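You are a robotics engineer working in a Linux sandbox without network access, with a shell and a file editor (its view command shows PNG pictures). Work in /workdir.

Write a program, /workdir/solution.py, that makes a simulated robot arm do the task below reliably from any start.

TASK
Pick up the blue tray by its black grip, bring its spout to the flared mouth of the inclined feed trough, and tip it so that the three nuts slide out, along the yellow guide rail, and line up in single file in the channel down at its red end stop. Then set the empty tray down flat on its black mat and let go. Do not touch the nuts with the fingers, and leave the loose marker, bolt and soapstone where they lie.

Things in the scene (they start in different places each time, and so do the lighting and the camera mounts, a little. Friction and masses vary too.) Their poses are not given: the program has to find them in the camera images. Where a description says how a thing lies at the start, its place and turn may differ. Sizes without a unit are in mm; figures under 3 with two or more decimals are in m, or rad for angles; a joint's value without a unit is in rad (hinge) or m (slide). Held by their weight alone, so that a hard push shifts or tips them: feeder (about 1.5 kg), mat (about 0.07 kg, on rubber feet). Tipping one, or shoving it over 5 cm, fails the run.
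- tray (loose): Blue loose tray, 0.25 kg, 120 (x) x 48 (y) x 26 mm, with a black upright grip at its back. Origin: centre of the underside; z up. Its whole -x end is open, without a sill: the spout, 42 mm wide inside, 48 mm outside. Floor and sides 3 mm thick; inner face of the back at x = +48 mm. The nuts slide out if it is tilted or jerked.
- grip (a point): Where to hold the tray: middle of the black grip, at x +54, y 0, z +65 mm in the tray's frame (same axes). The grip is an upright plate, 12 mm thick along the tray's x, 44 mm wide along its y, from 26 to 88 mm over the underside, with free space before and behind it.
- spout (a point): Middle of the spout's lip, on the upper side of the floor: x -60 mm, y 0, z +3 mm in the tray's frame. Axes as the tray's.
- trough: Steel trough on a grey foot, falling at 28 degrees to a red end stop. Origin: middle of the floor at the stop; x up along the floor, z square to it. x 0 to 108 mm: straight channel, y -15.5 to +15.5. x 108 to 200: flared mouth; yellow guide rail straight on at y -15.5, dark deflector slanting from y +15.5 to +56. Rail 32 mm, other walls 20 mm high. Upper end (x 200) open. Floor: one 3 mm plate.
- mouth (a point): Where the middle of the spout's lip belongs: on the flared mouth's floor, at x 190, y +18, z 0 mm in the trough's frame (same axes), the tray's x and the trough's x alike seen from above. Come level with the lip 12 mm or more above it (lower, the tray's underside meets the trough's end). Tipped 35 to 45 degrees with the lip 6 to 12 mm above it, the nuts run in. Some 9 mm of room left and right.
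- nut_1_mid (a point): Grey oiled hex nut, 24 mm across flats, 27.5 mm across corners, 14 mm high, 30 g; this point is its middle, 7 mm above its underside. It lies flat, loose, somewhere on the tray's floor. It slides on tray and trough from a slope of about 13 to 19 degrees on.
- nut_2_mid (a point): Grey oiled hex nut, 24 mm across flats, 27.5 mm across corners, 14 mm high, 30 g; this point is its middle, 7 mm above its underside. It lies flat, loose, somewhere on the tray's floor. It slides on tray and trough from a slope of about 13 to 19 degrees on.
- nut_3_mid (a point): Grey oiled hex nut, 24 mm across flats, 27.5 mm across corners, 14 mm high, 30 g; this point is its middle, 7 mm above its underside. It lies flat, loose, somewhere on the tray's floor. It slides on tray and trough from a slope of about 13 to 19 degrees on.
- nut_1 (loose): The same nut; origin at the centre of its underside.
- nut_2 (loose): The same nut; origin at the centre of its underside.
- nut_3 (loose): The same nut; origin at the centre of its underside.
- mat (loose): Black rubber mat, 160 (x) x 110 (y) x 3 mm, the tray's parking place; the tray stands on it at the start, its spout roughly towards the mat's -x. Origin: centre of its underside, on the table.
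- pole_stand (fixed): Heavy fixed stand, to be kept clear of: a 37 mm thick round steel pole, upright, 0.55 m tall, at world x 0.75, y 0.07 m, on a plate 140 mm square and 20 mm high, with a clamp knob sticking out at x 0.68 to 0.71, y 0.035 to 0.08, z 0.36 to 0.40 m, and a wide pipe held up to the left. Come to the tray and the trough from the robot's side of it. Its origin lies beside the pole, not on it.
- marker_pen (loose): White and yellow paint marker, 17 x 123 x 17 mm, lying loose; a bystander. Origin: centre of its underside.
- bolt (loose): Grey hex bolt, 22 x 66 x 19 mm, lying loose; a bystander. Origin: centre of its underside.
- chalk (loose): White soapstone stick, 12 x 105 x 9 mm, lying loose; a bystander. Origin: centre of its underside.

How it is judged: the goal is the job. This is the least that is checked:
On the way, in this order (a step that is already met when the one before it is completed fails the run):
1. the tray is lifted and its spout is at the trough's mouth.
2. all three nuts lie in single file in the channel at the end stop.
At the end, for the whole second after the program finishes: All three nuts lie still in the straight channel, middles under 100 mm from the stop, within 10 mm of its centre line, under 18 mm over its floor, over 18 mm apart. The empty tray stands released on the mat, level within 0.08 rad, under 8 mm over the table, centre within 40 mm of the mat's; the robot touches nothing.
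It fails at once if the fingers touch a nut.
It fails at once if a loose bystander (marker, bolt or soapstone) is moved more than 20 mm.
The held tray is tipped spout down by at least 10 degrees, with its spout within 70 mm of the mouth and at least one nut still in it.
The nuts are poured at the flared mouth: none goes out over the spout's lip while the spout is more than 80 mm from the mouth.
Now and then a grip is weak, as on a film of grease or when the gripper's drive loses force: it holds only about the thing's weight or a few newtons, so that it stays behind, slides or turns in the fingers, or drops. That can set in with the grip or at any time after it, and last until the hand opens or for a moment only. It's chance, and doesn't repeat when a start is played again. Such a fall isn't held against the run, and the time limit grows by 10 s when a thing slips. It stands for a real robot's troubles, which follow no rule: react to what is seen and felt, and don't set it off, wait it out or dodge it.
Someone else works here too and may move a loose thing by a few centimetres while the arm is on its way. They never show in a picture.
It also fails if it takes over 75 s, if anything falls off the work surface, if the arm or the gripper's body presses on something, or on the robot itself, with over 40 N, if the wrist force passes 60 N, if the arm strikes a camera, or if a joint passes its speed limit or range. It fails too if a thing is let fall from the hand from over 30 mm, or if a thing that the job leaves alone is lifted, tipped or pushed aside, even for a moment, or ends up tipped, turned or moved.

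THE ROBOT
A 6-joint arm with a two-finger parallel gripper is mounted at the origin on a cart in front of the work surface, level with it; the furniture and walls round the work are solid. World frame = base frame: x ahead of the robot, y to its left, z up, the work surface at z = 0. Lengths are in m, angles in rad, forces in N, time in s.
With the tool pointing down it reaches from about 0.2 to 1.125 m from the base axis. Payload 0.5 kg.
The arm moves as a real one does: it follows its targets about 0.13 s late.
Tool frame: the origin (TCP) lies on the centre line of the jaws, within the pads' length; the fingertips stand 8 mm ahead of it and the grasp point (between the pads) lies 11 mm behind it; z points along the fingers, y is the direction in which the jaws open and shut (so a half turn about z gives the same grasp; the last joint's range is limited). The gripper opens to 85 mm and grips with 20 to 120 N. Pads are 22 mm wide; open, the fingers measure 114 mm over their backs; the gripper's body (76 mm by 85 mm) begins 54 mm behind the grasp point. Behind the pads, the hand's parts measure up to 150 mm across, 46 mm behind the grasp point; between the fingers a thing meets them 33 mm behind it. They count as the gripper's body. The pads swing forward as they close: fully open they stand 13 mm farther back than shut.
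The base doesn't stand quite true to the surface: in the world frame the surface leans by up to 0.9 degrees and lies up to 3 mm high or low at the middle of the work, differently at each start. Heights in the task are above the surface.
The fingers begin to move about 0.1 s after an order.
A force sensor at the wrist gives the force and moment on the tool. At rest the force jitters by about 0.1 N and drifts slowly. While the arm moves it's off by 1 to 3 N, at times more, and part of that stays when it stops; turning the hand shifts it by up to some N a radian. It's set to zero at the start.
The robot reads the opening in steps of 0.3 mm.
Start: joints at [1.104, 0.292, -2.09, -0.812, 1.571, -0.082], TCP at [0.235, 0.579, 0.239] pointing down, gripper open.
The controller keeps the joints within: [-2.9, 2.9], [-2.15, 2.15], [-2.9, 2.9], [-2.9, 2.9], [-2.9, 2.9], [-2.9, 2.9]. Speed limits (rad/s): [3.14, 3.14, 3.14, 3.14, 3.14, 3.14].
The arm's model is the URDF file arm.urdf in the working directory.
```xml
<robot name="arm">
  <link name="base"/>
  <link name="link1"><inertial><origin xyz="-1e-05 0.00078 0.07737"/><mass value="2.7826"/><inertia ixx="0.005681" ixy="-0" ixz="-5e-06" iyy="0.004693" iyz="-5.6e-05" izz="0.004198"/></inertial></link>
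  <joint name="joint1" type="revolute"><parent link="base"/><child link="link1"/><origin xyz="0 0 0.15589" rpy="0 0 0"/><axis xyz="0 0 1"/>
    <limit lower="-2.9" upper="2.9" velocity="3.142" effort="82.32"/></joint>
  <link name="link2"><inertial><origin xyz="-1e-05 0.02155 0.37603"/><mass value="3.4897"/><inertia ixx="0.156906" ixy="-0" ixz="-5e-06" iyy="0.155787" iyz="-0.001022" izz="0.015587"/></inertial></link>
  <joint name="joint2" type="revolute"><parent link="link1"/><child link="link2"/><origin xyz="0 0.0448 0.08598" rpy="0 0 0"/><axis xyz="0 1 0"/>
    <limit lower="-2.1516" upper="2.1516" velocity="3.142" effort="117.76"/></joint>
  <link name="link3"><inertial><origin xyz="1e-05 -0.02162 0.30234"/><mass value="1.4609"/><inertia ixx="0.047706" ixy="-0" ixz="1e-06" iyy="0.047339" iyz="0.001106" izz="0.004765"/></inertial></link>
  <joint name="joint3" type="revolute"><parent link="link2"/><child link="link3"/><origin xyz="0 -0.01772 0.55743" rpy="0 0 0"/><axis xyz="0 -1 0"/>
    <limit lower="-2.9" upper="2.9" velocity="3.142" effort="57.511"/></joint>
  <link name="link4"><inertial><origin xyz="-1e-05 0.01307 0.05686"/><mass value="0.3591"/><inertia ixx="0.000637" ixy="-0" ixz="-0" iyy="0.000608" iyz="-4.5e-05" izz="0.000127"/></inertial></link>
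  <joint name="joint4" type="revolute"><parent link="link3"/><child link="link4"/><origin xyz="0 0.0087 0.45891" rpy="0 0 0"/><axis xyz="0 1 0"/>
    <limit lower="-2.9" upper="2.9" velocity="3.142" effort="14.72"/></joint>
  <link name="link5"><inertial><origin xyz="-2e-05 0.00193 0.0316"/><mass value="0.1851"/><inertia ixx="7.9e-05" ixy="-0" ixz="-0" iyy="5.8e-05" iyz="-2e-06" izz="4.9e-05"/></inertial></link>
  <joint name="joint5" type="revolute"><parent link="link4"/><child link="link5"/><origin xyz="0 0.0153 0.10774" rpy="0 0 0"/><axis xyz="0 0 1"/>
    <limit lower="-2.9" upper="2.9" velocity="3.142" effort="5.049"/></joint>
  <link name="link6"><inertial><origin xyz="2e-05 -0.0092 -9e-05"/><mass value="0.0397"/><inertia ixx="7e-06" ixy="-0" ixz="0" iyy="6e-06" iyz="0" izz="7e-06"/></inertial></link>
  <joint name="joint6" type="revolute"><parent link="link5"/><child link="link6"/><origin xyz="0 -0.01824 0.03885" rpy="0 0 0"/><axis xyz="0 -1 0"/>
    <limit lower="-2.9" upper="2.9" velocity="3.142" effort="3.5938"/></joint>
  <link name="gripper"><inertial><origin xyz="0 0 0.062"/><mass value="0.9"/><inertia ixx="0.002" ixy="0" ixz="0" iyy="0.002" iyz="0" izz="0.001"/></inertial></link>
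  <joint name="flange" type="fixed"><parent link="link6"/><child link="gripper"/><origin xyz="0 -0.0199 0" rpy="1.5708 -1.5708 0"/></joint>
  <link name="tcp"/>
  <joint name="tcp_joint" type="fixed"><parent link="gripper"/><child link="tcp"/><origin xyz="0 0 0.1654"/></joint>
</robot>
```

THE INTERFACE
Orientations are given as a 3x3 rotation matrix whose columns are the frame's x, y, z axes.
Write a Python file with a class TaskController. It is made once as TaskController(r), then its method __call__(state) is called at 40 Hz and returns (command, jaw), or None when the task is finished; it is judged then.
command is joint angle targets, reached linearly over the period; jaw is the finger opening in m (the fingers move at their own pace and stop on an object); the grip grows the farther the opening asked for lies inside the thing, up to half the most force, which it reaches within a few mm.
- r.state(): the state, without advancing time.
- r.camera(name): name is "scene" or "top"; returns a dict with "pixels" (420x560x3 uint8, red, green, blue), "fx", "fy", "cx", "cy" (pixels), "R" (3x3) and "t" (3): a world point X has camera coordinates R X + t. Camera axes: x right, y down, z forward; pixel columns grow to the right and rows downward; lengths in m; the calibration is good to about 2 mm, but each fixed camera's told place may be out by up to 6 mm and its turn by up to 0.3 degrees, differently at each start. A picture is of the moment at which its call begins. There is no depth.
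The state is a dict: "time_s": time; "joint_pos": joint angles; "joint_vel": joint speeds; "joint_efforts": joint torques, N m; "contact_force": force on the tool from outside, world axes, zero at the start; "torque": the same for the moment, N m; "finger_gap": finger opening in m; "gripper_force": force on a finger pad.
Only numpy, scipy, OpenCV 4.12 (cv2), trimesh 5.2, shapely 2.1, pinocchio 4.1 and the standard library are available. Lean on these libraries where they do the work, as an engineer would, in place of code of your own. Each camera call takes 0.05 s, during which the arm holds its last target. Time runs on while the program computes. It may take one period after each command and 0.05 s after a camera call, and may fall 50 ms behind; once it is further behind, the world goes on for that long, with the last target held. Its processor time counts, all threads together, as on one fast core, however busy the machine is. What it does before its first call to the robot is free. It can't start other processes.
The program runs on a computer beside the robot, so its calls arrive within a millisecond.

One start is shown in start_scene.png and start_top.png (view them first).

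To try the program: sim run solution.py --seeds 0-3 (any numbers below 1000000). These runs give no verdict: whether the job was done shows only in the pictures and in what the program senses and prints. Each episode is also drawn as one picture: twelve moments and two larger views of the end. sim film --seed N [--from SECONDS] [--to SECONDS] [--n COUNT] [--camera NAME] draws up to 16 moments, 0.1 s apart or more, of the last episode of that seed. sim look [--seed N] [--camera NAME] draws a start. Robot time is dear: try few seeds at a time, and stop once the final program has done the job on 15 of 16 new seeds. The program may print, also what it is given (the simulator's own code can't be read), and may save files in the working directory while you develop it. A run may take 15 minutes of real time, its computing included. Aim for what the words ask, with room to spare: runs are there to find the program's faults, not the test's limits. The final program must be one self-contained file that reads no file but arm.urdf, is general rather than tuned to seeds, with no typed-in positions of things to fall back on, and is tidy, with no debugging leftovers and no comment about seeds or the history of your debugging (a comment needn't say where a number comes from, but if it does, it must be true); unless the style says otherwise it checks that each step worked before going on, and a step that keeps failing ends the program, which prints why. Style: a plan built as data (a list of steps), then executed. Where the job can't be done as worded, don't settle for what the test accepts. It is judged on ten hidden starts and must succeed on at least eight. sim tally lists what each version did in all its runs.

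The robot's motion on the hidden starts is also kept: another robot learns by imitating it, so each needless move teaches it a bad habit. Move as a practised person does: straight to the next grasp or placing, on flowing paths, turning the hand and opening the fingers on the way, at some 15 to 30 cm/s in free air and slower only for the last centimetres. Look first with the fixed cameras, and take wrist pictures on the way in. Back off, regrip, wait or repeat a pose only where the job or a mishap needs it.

View /workdir/start_scene.png

View /workdir/start_top.png

```bash
cd /workdir; ls -la; sim --help; cat arm.urdf | head -50; nproc; python3 -V
```

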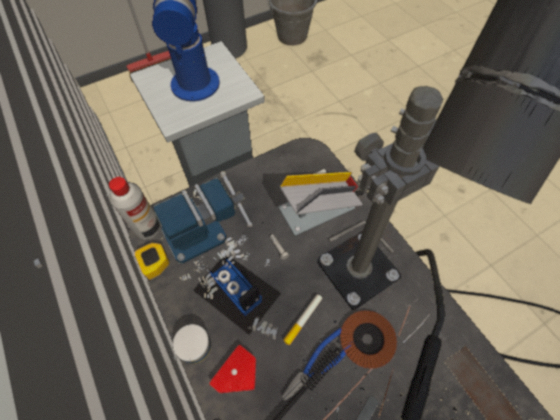

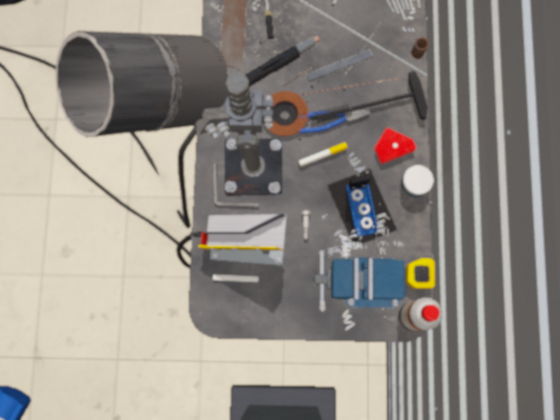

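```text
total 652
drwxr-xr-x  3 agent agent   4096 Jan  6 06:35 .
drwxr-xr-x 23 root  root    4096 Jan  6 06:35 ..
-rw-r--r--  1 agent agent   3021 Jan  1  1970 arm.urdf
drwxr-xr-x  2 agent agent   4096 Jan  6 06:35 pics
-rw-r--r--  1 agent agent 367245 Jan  1  1970 start_scene.png
-rw-r--r--  1 agent agent 279540 Jan  1  1970 start_top.png
usage: sim [-h] {run,look,film,tally} ...

positional arguments:
  {run,look,film,tally}

options:
  -h, --help            show this help message and exit
<robot name="arm">
  <link name="base"/>
  <link name="link1"><inertial><origin xyz="-1e-05 0.00078 0.07737"/><mass value="2.7826"/><inertia ixx="0.005681" ixy="-0" ixz="-5e-06" iyy="0.004693" iyz="-5.6e-05" izz="0.004198"/></inertial></link>
  <joint name="joint1" type="revolute"><parent link="base"/><child link="link1"/><origin xyz="0 0 0.15589" rpy="0 0 0"/><axis xyz="0 0 1"/>
    <limit lower="-2.9" upper="2.9" velocity="3.142" effort="82.32"/></joint>
  <link name="link2"><inertial><origin xyz="-1e-05 0.02155 0.37603"/><mass value="3.4897"/><inertia ixx="0.156906" ixy="-0" ixz="-5e-06" iyy="0.155787" iyz="-0.001022" izz="0.015587"/></inertial></link>
  <joint name="joint2" type="revolute"><parent link="link1"/><child link="link2"/><origin xyz="0 0.0448 0.08598" rpy="0 0 0"/><axis xyz="0 1 0"/>
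    <limit lower="-2.1516" upper="2.1516" velocity="3.142" effort="117.76"/></joint>
  <link name="link3"><inertial><origin xyz="1e-05 -0.02162 0.30234"/><mass value="1.4609"/><inertia ixx="0.047706" ixy="-0" ixz="1e-06" iyy="0.047339" iyz="0.001106" izz="0.004765"/></inertial></link>
  <joint name="joint3" type="revolute"><parent link="link2"/><child link="link3"/><origin xyz="0 -0.01772 0.55743" rpy="0 0 0"/><axis xyz="0 -1 0"/>
    <limit lower="-2.9" upper="2.9" velocity="3.142" effort="57.511"/></joint>
  <link name="link4"><inertial><origin xyz="-1e-05 0.01307 0.05686"/><mass value="0.3591"/><inertia ixx="0.000637" ixy="-0" ixz="-0" iyy="0.000608" iyz="-4.5e-05" izz="0.000127"/></inertial></link>
  <joint name="joint4" type="revolute"><parent link="link3"/><child link="link4"/><origin xyz="0 0.0087 0.45891" rpy="0 0 0"/><axis xyz="0 1 0"/>
    <limit lower="-2.9" upper="2.9" velocity="3.142" effort="14.72"/></joint>
  <link name="link5"><inertial><origin xyz="-2e-05 0.00193 0.0316"/><mass value="0.1851"/><inertia ixx="7.9e-05" ixy="-0" ixz="-0" iyy="5.8e-05" iyz="-2e-06" izz="4.9e-05"/></inertial></link>
  <joint name="joint5" type="revolute"><parent link="link4"/><child link="link5"/><origin xyz="0 0.0153 0.10774" rpy="0 0 0"/><axis xyz="0 0 1"/>
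    <limit lower="-2.9" upper="2.9" velocity="3.142" effort="5.049"/></joint>
  <link name="link6"><inertial><origin xyz="2e-05 -0.0092 -9e-05"/><mass value="0.0397"/><inertia ixx="7e-06" ixy="-0" ixz="0" iyy="6e-06" iyz="0" izz="7e-06"/></inertial></link>
  <joint name="joint6" type="revolute"><parent link="link5"/><child link="link6"/><origin xyz="0 -0.01824 0.03885" rpy="0 0 0"/><axis xyz="0 -1 0"/>
    <limit lower="-2.9" upper="2.9" velocity="3.142" effort="3.5938"/></joint>
  <link name="gripper"><inertial><origin xyz="0 0 0.062"/><mass value="0.9"/><inertia ixx="0.002" ixy="0" ixz="0" iyy="0.002" iyz="0" izz="0.001"/></inertial></link>
  <joint name="flange" type="fixed"><parent link="link6"/><child link="gripper"/><origin xyz="0 -0.0199 0" rpy="1.5708 -1.5708 0"/></joint>
  <link name="tcp"/>
  <joint name="tcp_joint" type="fixed"><parent link="gripper"/><child link="tcp"/><origin xyz="0 0 0.1654"/></joint>
</robot>4
Python 3.13.15
```

```bash
cd /workdir; sim run --help; sim look --help; sim film --help; sim tally; ls pics; sim look --seed 1
```

```text
usage: sim run [-h] [--seeds SEEDS] [--film] program

positional arguments:
  program

options:
  -h, --help     show this help message and exit
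  --seeds SEEDS
  --film
usage: sim look [-h] [--seed SEED] [--camera CAMERA]

options:
  -h, --help       show this help message and exit
  --seed SEED
  --camera CAMERA
usage: sim film [-h] [--seed SEED] [--from START] [--to STOP] [--n N]
                [--camera CAMERA]

options:
  -h, --help       show this help message and exit
  --seed SEED
  --from START
  --to STOP
  --n N
  --camera CAMERA
no runs yet
picture: /workdir/pics/look_1.png
```

View /workdir/pics/look_1.png

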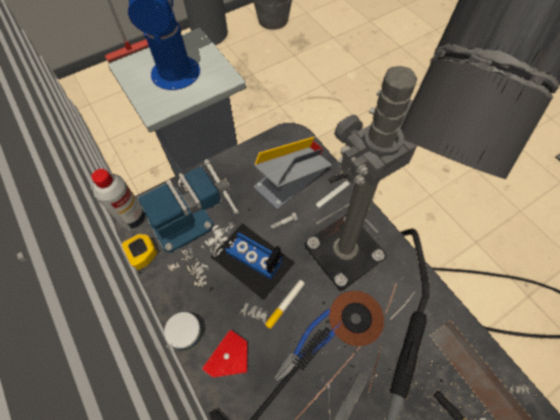

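```bash
cd /workdir; mkdir -p data dev; cat > dev/cap.py <<'E'
import pickle, os, glob, numpy as np
class TaskController:
    def __init__(s, r):
        s.r=r
    def __call__(s, st):
        d={n:s.r.camera(n) for n in ("scene","top")}
        d['top2']=s.r.camera('top')
        d['state']=st
        import hashlib
        h=hashlib.md5(np.asarray(d['top']['t']).tobytes()).hexdigest()[:6]
        pickle.dump(d,open(f'data/cap_{h}.pkl','wb'))
        print(h)
        for n in ("scene","top"):
            c=d[n]; R=np.array(c['R']); print(n,c['fx'],c['fy'],c['cx'],c['cy'],(-R.T@np.array(c['t'])).round(3),R[2].round(3))
        return None
E
time sim run dev/cap.py --seeds 0-11; ls data pics
```

```text
seed 0: ran (1.45 s)
  peaks (forces smoothed over 0.04 s; joint_speed as a share of its limit): {'wrist_N': 0.15, 'joint_speed': 0.0}
  printed:
    9b5476
    scene 382.7329253498241 382.7329253498241 284.1180168324913 210.0579200808192 [ 0.939 -0.254  0.815] [-0.432  0.263 -0.863]
    top 597.025150249784 597.025150249784 282.9198095190301 218.87708825624233 [ 0.39  -0.012  1.379] [ 0.162  0.006 -0.987]
seed 1: ran (1.45 s)
  peaks (forces smoothed over 0.04 s; joint_speed as a share of its limit): {'wrist_N': 0.06, 'joint_speed': 0.0}
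  printed:
    7499b5
    scene 382.7329253498241 382.7329253498241 284.1180168324913 210.0579200808192 [ 0.965 -0.228  0.812] [-0.41   0.262 -0.874]
    top 597.025150249784 597.025150249784 282.9198095190301 218.87708825624233 [ 0.406 -0.01   1.374] [ 0.126 -0.007 -0.992]
seed 2: ran (1.45 s)
  peaks (forces smoothed over 0.04 s; joint_speed as a share of its limit): {'wrist_N': 0.17, 'joint_speed': 0.0}
  printed:
    26d616
    scene 382.7329253498241 382.7329253498241 284.1180168324913 210.0579200808192 [ 0.932 -0.256  0.821] [-0.406  0.26  -0.876]
    top 597.025150249784 597.025150249784 282.9198095190301 218.87708825624233 [ 0.372 -0.033  1.399] [ 0.161  0.013 -0.987]
seed 3: ran (1.45 s)
  peaks (forces smoothed over 0.04 s; joint_speed as a share of its limit): {'wrist_N': 0.15, 'joint_speed': 0.0}
  printed:
    f6267e
    scene 382.7329253498241 382.7329253498241 284.1180168324913 210.0579200808192 [ 0.932 -0.239  0.829] [-0.405  0.271 -0.873]
    top 597.025150249784 597.025150249784 282.9198095190301 218.87708825624233 [ 0.37  -0.025  1.39 ] [ 0.16   0.007 -0.987]
seed 4: ran (1.45 s)
  peaks (forces smoothed over 0.04 s; joint_speed as a share of its limit): {'wrist_N': 0.15, 'joint_speed': 0.0}
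  printed:
    fa23bb
    scene 382.7329253498241 382.7329253498241 284.1180168324913 210.0579200808192 [ 0.958 -0.223  0.839] [-0.412  0.229 -0.882]
    top 597.025150249784 597.025150249784 282.9198095190301 218.87708825624233 [ 0.404 -0.009  1.373] [ 0.156 -0.012 -0.988]
seed 5: ran (1.45 s)
  peaks (forces smoothed over 0.04 s; joint_speed as a share of its limit): {'wrist_N': 0.05, 'joint_speed': 0.0}
  printed:
    08a4b9
    scene 382.7329253498241 382.7329253498241 284.1180168324913 210.0579200808192 [ 0.946 -0.23   0.812] [-0.406  0.268 -0.874]
    top 597.025150249784 597.025150249784 282.9198095190301 218.87708825624233 [ 0.366 -0.031  1.398] [ 0.17   0.008 -0.985]
seed 6: ran (1.45 s)
  peaks (forces smoothed over 0.04 s; joint_speed as a share of its limit): {'wrist_N': 0.15, 'joint_speed': 0.0}
  printed:
    4f1d89
    scene 382.7329253498241 382.7329253498241 284.1180168324913 210.0579200808192 [ 0.966 -0.221  0.837] [-0.424  0.245 -0.872]
    top 597.025150249784 597.025150249784 282.9198095190301 218.87708825624233 [ 0.389 -0.035  1.404] [ 0.144  0.007 -0.99 ]
seed 7: ran (1.45 s)
  peaks (forces smoothed over 0.04 s; joint_speed as a share of its limit): {'wrist_N': 0.15, 'joint_speed': 0.0}
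  printed:
    f68d2b
    scene 382.7329253498241 382.7329253498241 284.1180168324913 210.0579200808192 [ 0.919 -0.25   0.812] [-0.395  0.269 -0.878]
    top 597.025150249784 597.025150249784 282.9198095190301 218.87708825624233 [ 0.381 -0.019  1.369] [ 0.153 -0.015 -0.988]
seed 8: ran (1.45 s)
  peaks (forces smoothed over 0.04 s; joint_speed as a share of its limit): {'wrist_N': 0.15, 'joint_speed': 0.0}
  printed:
    1ace77
    scene 382.7329253498241 382.7329253498241 284.1180168324913 210.0579200808192 [ 0.929 -0.226  0.833] [-0.377  0.247 -0.893]
    top 597.025150249784 597.025150249784 282.9198095190301 218.87708825624233 [ 0.372 -0.004  1.391] [ 0.168 -0.016 -0.986]
seed 9: ran (1.45 s)
  peaks (forces smoothed over 0.04 s; joint_speed as a share of its limit): {'wrist_N': 0.06, 'joint_speed': 0.0}
  printed:
    766c88
    scene 382.7329253498241 382.7329253498241 284.1180168324913 210.0579200808192 [ 0.944 -0.21   0.812] [-0.449  0.213 -0.868]
    top 597.025150249784 597.025150249784 282.9198095190301 218.87708825624233 [ 0.378 -0.01   1.397] [ 0.163  0.008 -0.987]
seed 10: ran (1.45 s)
  peaks (forces smoothed over 0.04 s; joint_speed as a share of its limit): {'wrist_N': 0.15, 'joint_speed': 0.0}
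  printed:
    d9d3b9
    scene 382.7329253498241 382.7329253498241 284.1180168324913 210.0579200808192 [ 0.934 -0.23   0.81 ] [-0.395  0.257 -0.882]
    top 597.025150249784 597.025150249784 282.9198095190301 218.87708825624233 [ 0.393 -0.024  1.406] [ 0.145 -0.009 -0.989]
seed 11: ran (1.45 s)
  peaks (forces smoothed over 0.04 s; joint_speed as a share of its limit): {'wrist_N': 0.14, 'joint_speed': 0.0}
  printed:
    9874eb
    scene 382.7329253498241 382.7329253498241 284.1180168324913 210.0579200808192 [ 0.921 -0.219  0.835] [-0.396  0.252 -0.883]
    top 597.025150249784 597.025150249784 282.9198095190301 218.87708825624233 [ 0.359 -0.007  1.366] [ 0.185 -0.004 -0.983]
12 run
data:
cap_08a4b9.pkl
cap_1ace77.pkl
cap_26d616.pkl
cap_4f1d89.pkl
cap_7499b5.pkl
cap_766c88.pkl
cap_9874eb.pkl
cap_9b5476.pkl
cap_d9d3b9.pkl
cap_f6267e.pkl
cap_f68d2b.pkl
cap_fa23bb.pkl

pics:
look_1.png

real	0m21.410s
user	0m0.035s
sys	0m0.008s
```

```bash
cd /workdir; i=0; for h in 9b5476 7499b5 26d616 f6267e fa23bb 08a4b9 4f1d89 f68d2b 1ace77 766c88 d9d3b9 9874eb; do mv data/cap_$h.pkl data/s$i.pkl; i=$((i+1)); done
cat > dev/mont.py <<'E'
import pickle,cv2,numpy as np
for cam,(x0,y0,x1,y1) in dict(top=(170,110,430,320),scene=(150,110,410,350)).items():
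    ims=[cv2.resize(pickle.load(open(f'data/s{i}.pkl','rb'))[cam]['pixels'][y0:y1,x0:x1,::-1],None,fx=2,fy=2,interpolation=cv2.INTER_CUBIC) for i in range(12)]
    cv2.imwrite(f'pics/m_{cam}.png',np.vstack([np.hstack(ims[k:k+4]) for k in (0,4,8)]))
d=pickle.load(open('data/s0.pkl','rb'));print(d['state'],d['top'].keys())
print(np.std(d['top']['pixels'].astype(float)-d['top2']['pixels']))
E
python3 dev/mont.py
```

View /workdir/pics/m_top.png

View /workdir/pics/m_scene.png

```text
{'time_s': 0.0, 'joint_pos': array([ 1.10419997,  0.29268937, -2.09163047, -0.81106259,  1.57080429,
       -0.08181037]), 'joint_vel': array([ 0.00067106,  0.00011501, -0.0027939 , -0.00074971, -0.00111257,
       -0.00041796]), 'joint_efforts': array([-2.20211708e-02, -2.28646850e+01,  1.31812938e+01, -1.79010031e+00,
       -1.32187540e-02,  1.50173709e-02]), 'contact_force': array([0., 0., 0.]), 'torque': array([-5.59533632e-05, -7.87281696e-04,  4.76234885e-04]), 'gripper_force': 0.0, 'finger_gap': 0.08526} dict_keys(['pixels', 'fx', 'fy', 'cx', 'cy', 'R', 't'])
1.0292559879043386
```

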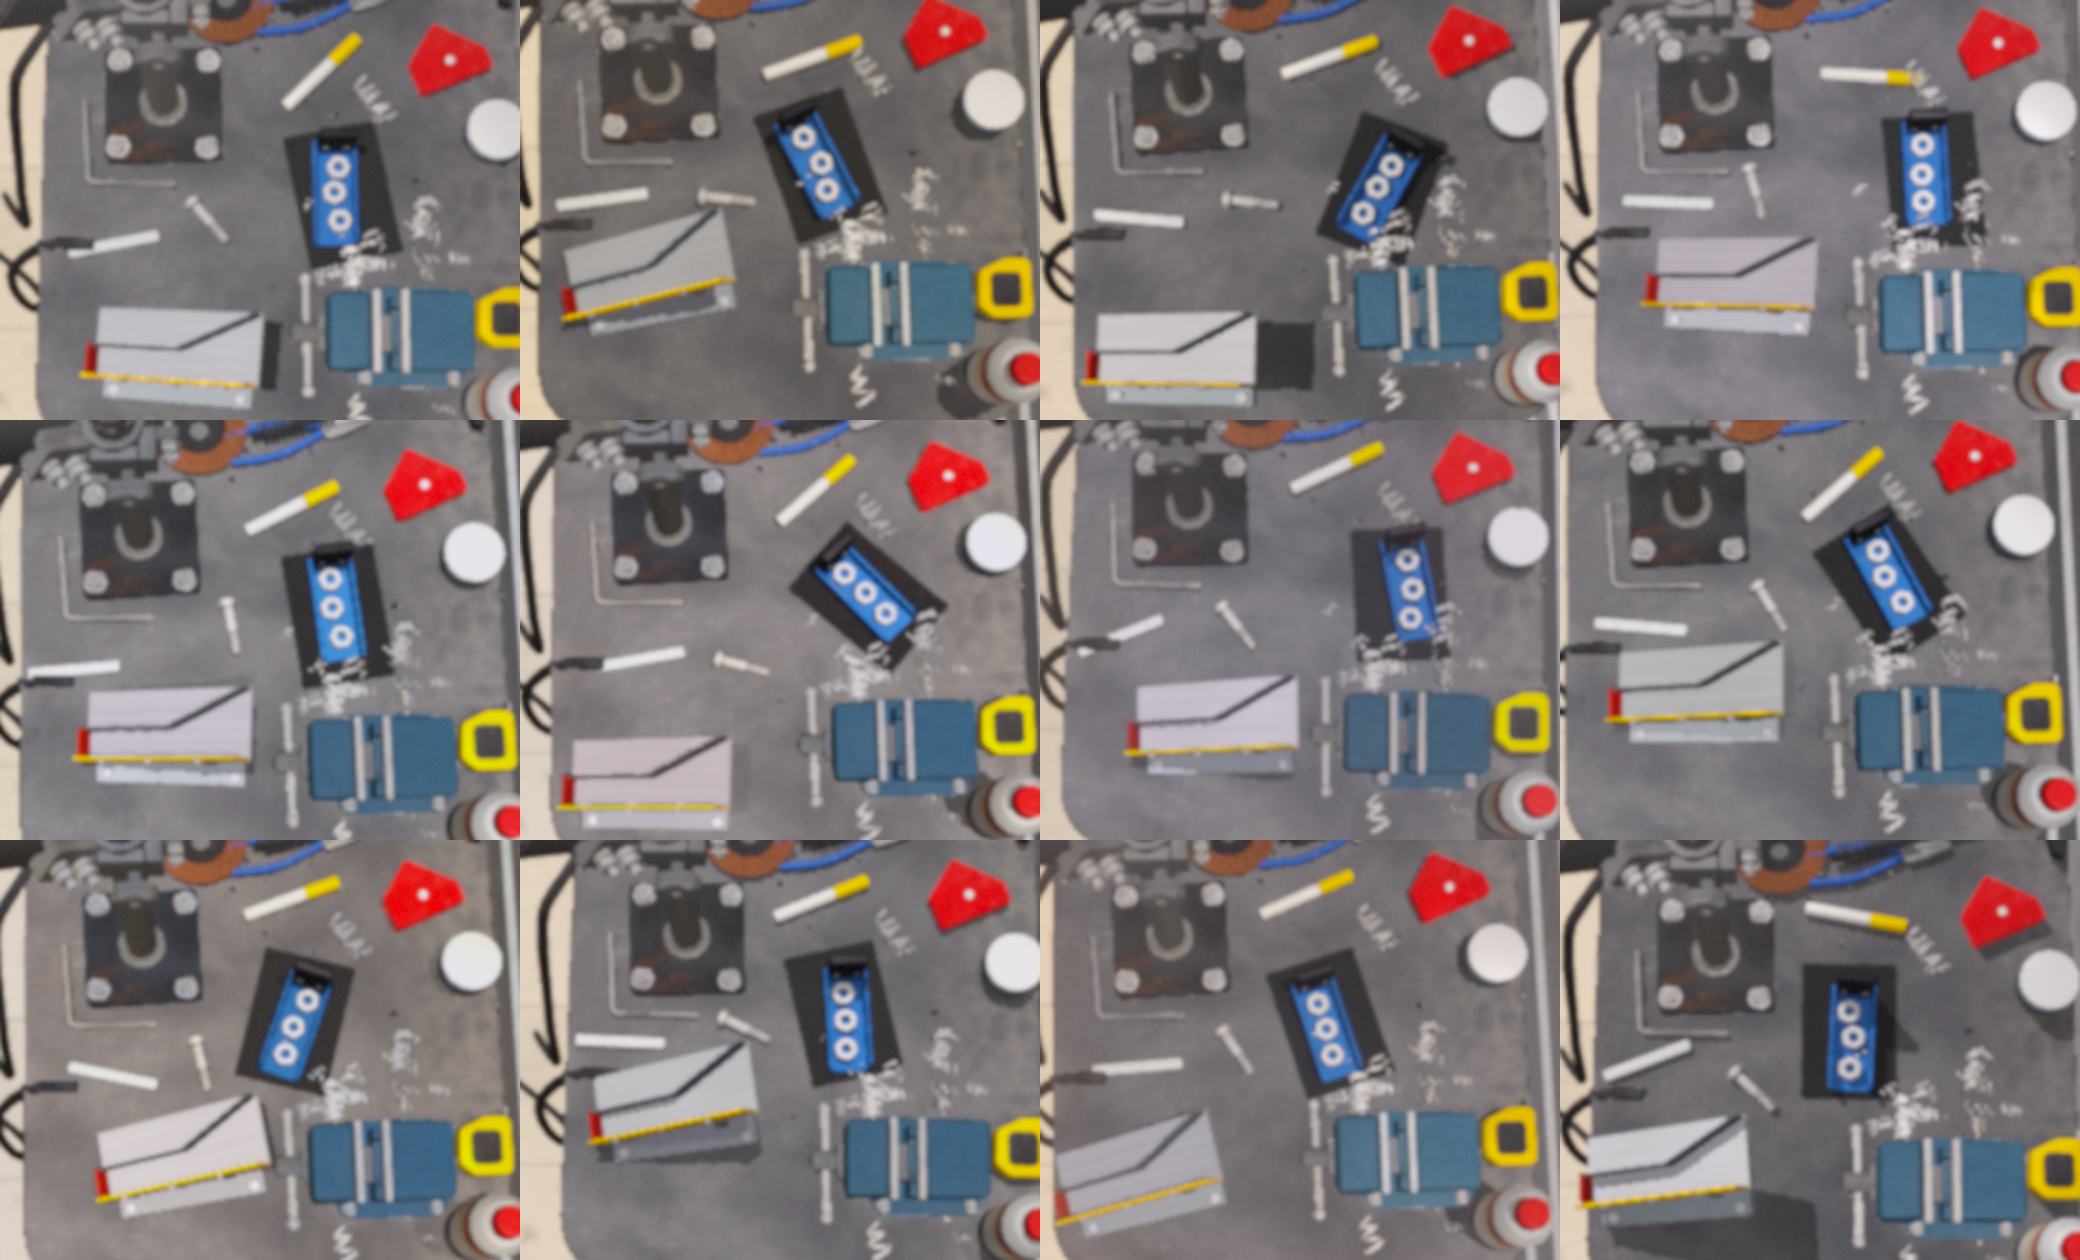

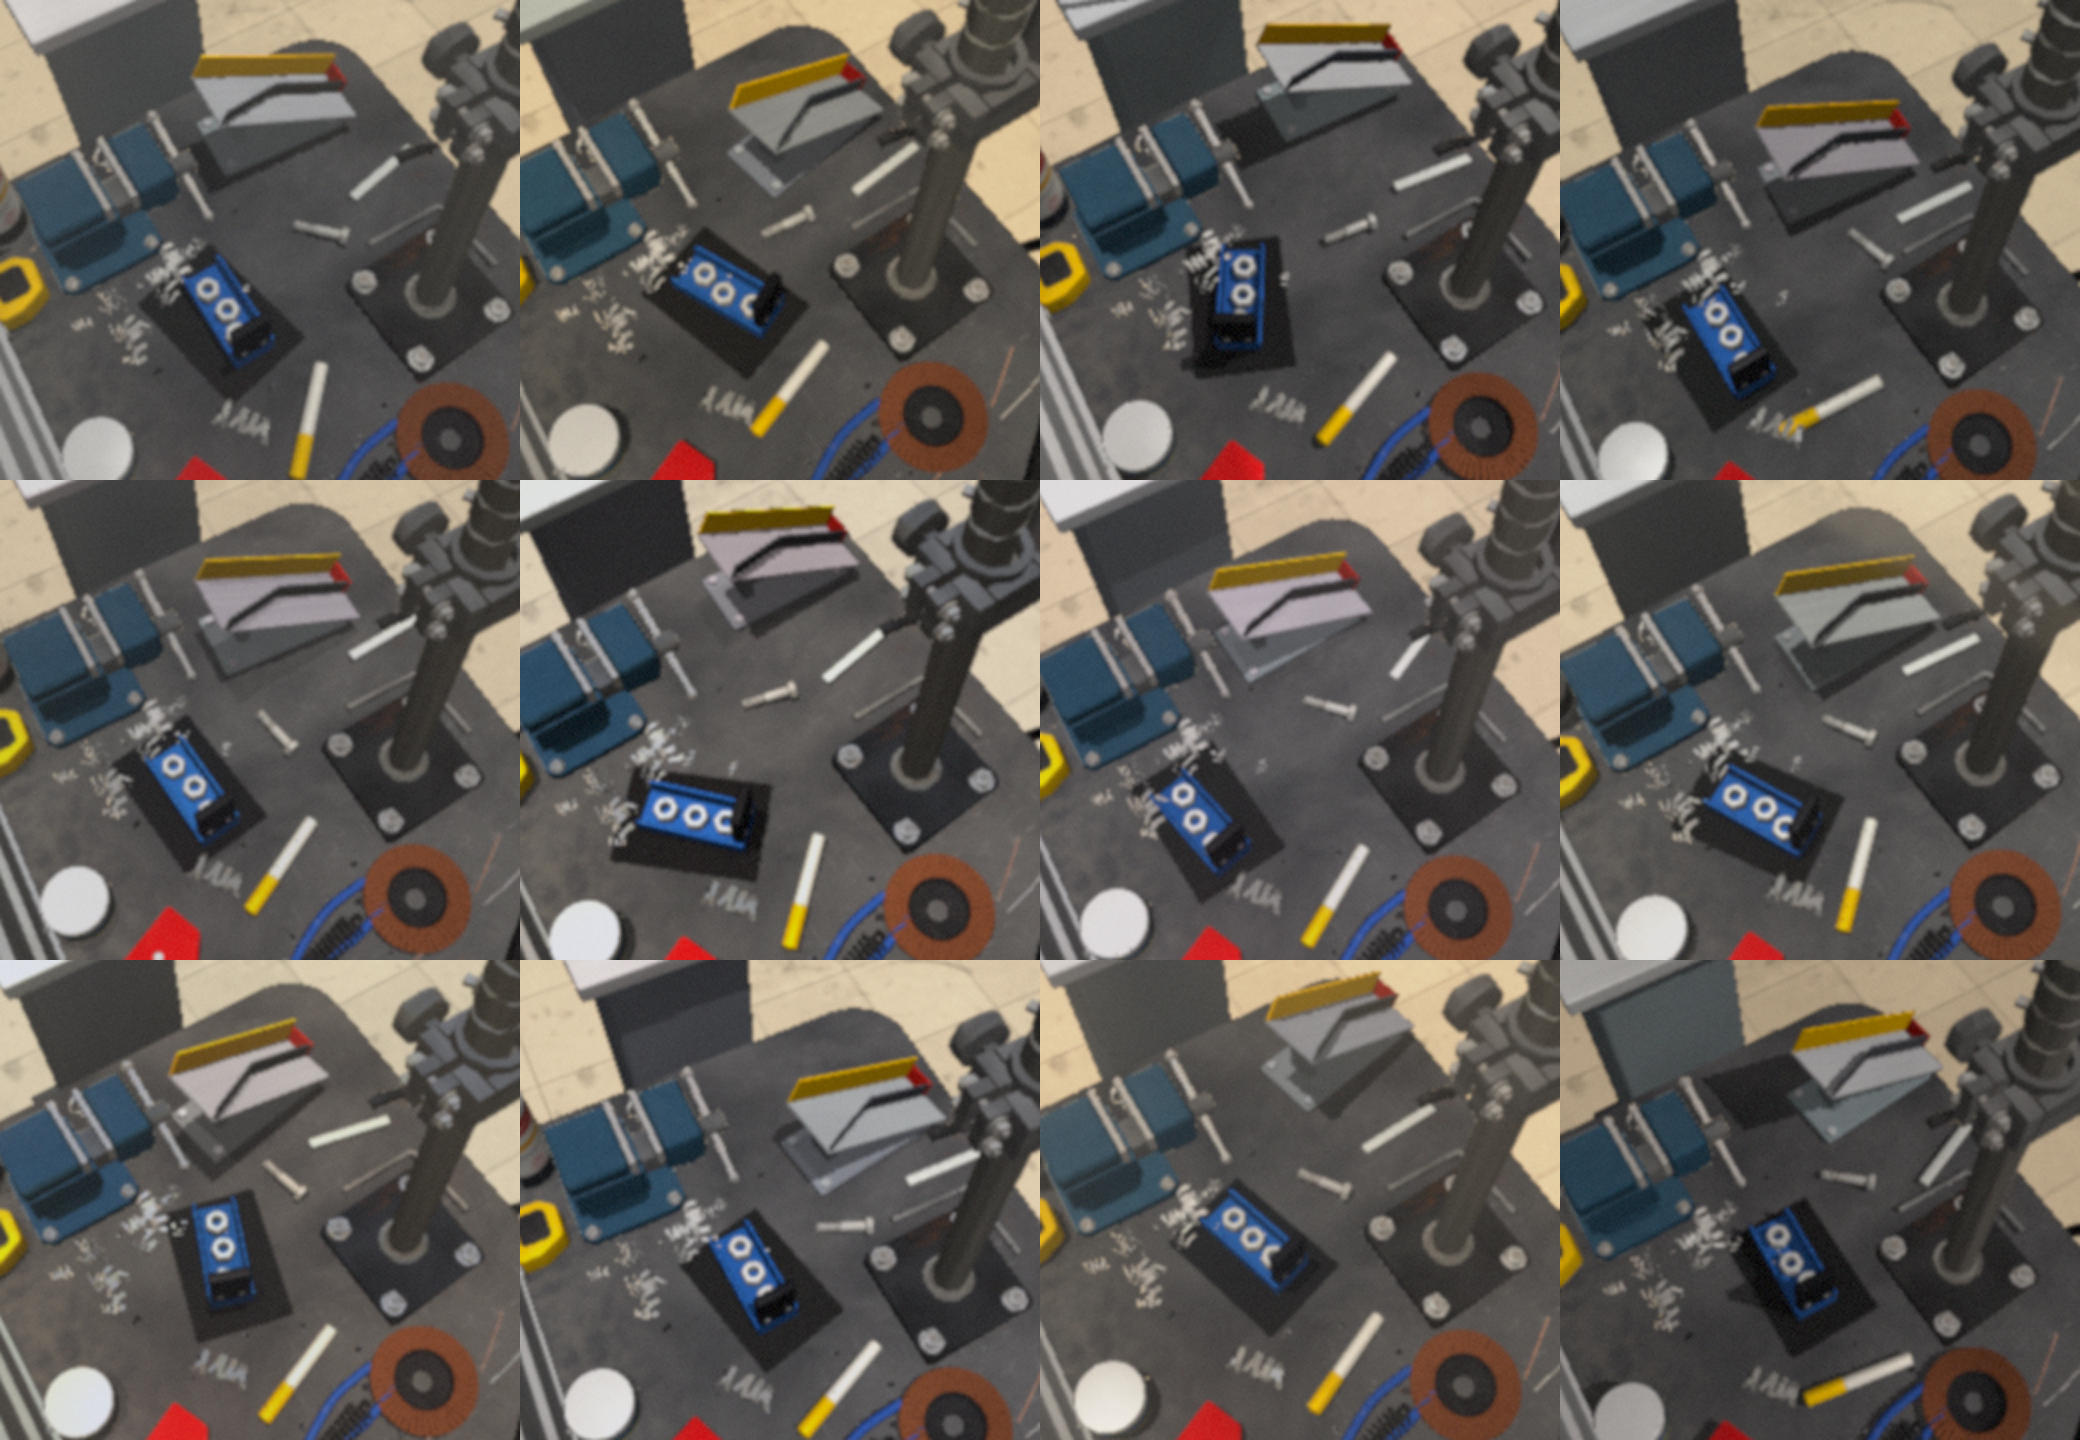

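```bash
cd /workdir; cat > dev/zoom.py <<'E'
import pickle,cv2,numpy as np
def crop(c,P,h=55,k=7):
    p=np.array(c['R'])@P+c['t']; u,v=int(c['fx']*p[0]/p[2]+c['cx']),int(c['fy']*p[1]/p[2]+c['cy'])
    return cv2.resize(c['pixels'][v-h:v+h,u-h:u+h,::-1],None,fx=k,fy=k,interpolation=cv2.INTER_CUBIC)
g=lambda im:(255*(im/255.)**.7).astype(np.uint8)
d=pickle.load(open('data/s4.pkl','rb'));e=pickle.load(open('data/s5.pkl','rb'))
cv2.imwrite('pics/z1.png',g(np.vstack([np.hstack([crop(x[n],np.array([.62,-.19,.02])) for n in('top','scene')]) for x in (d,e)])))
cv2.imwrite('pics/z2.png',g(np.vstack([np.hstack([crop(x[n],np.array([xx,.07,.06])) for n in('top','scene')]) for x,xx in ((d,.5),(e,.45))])))
E
python3 dev/zoom.py
```

View /workdir/pics/z1.png

View /workdir/pics/z2.png

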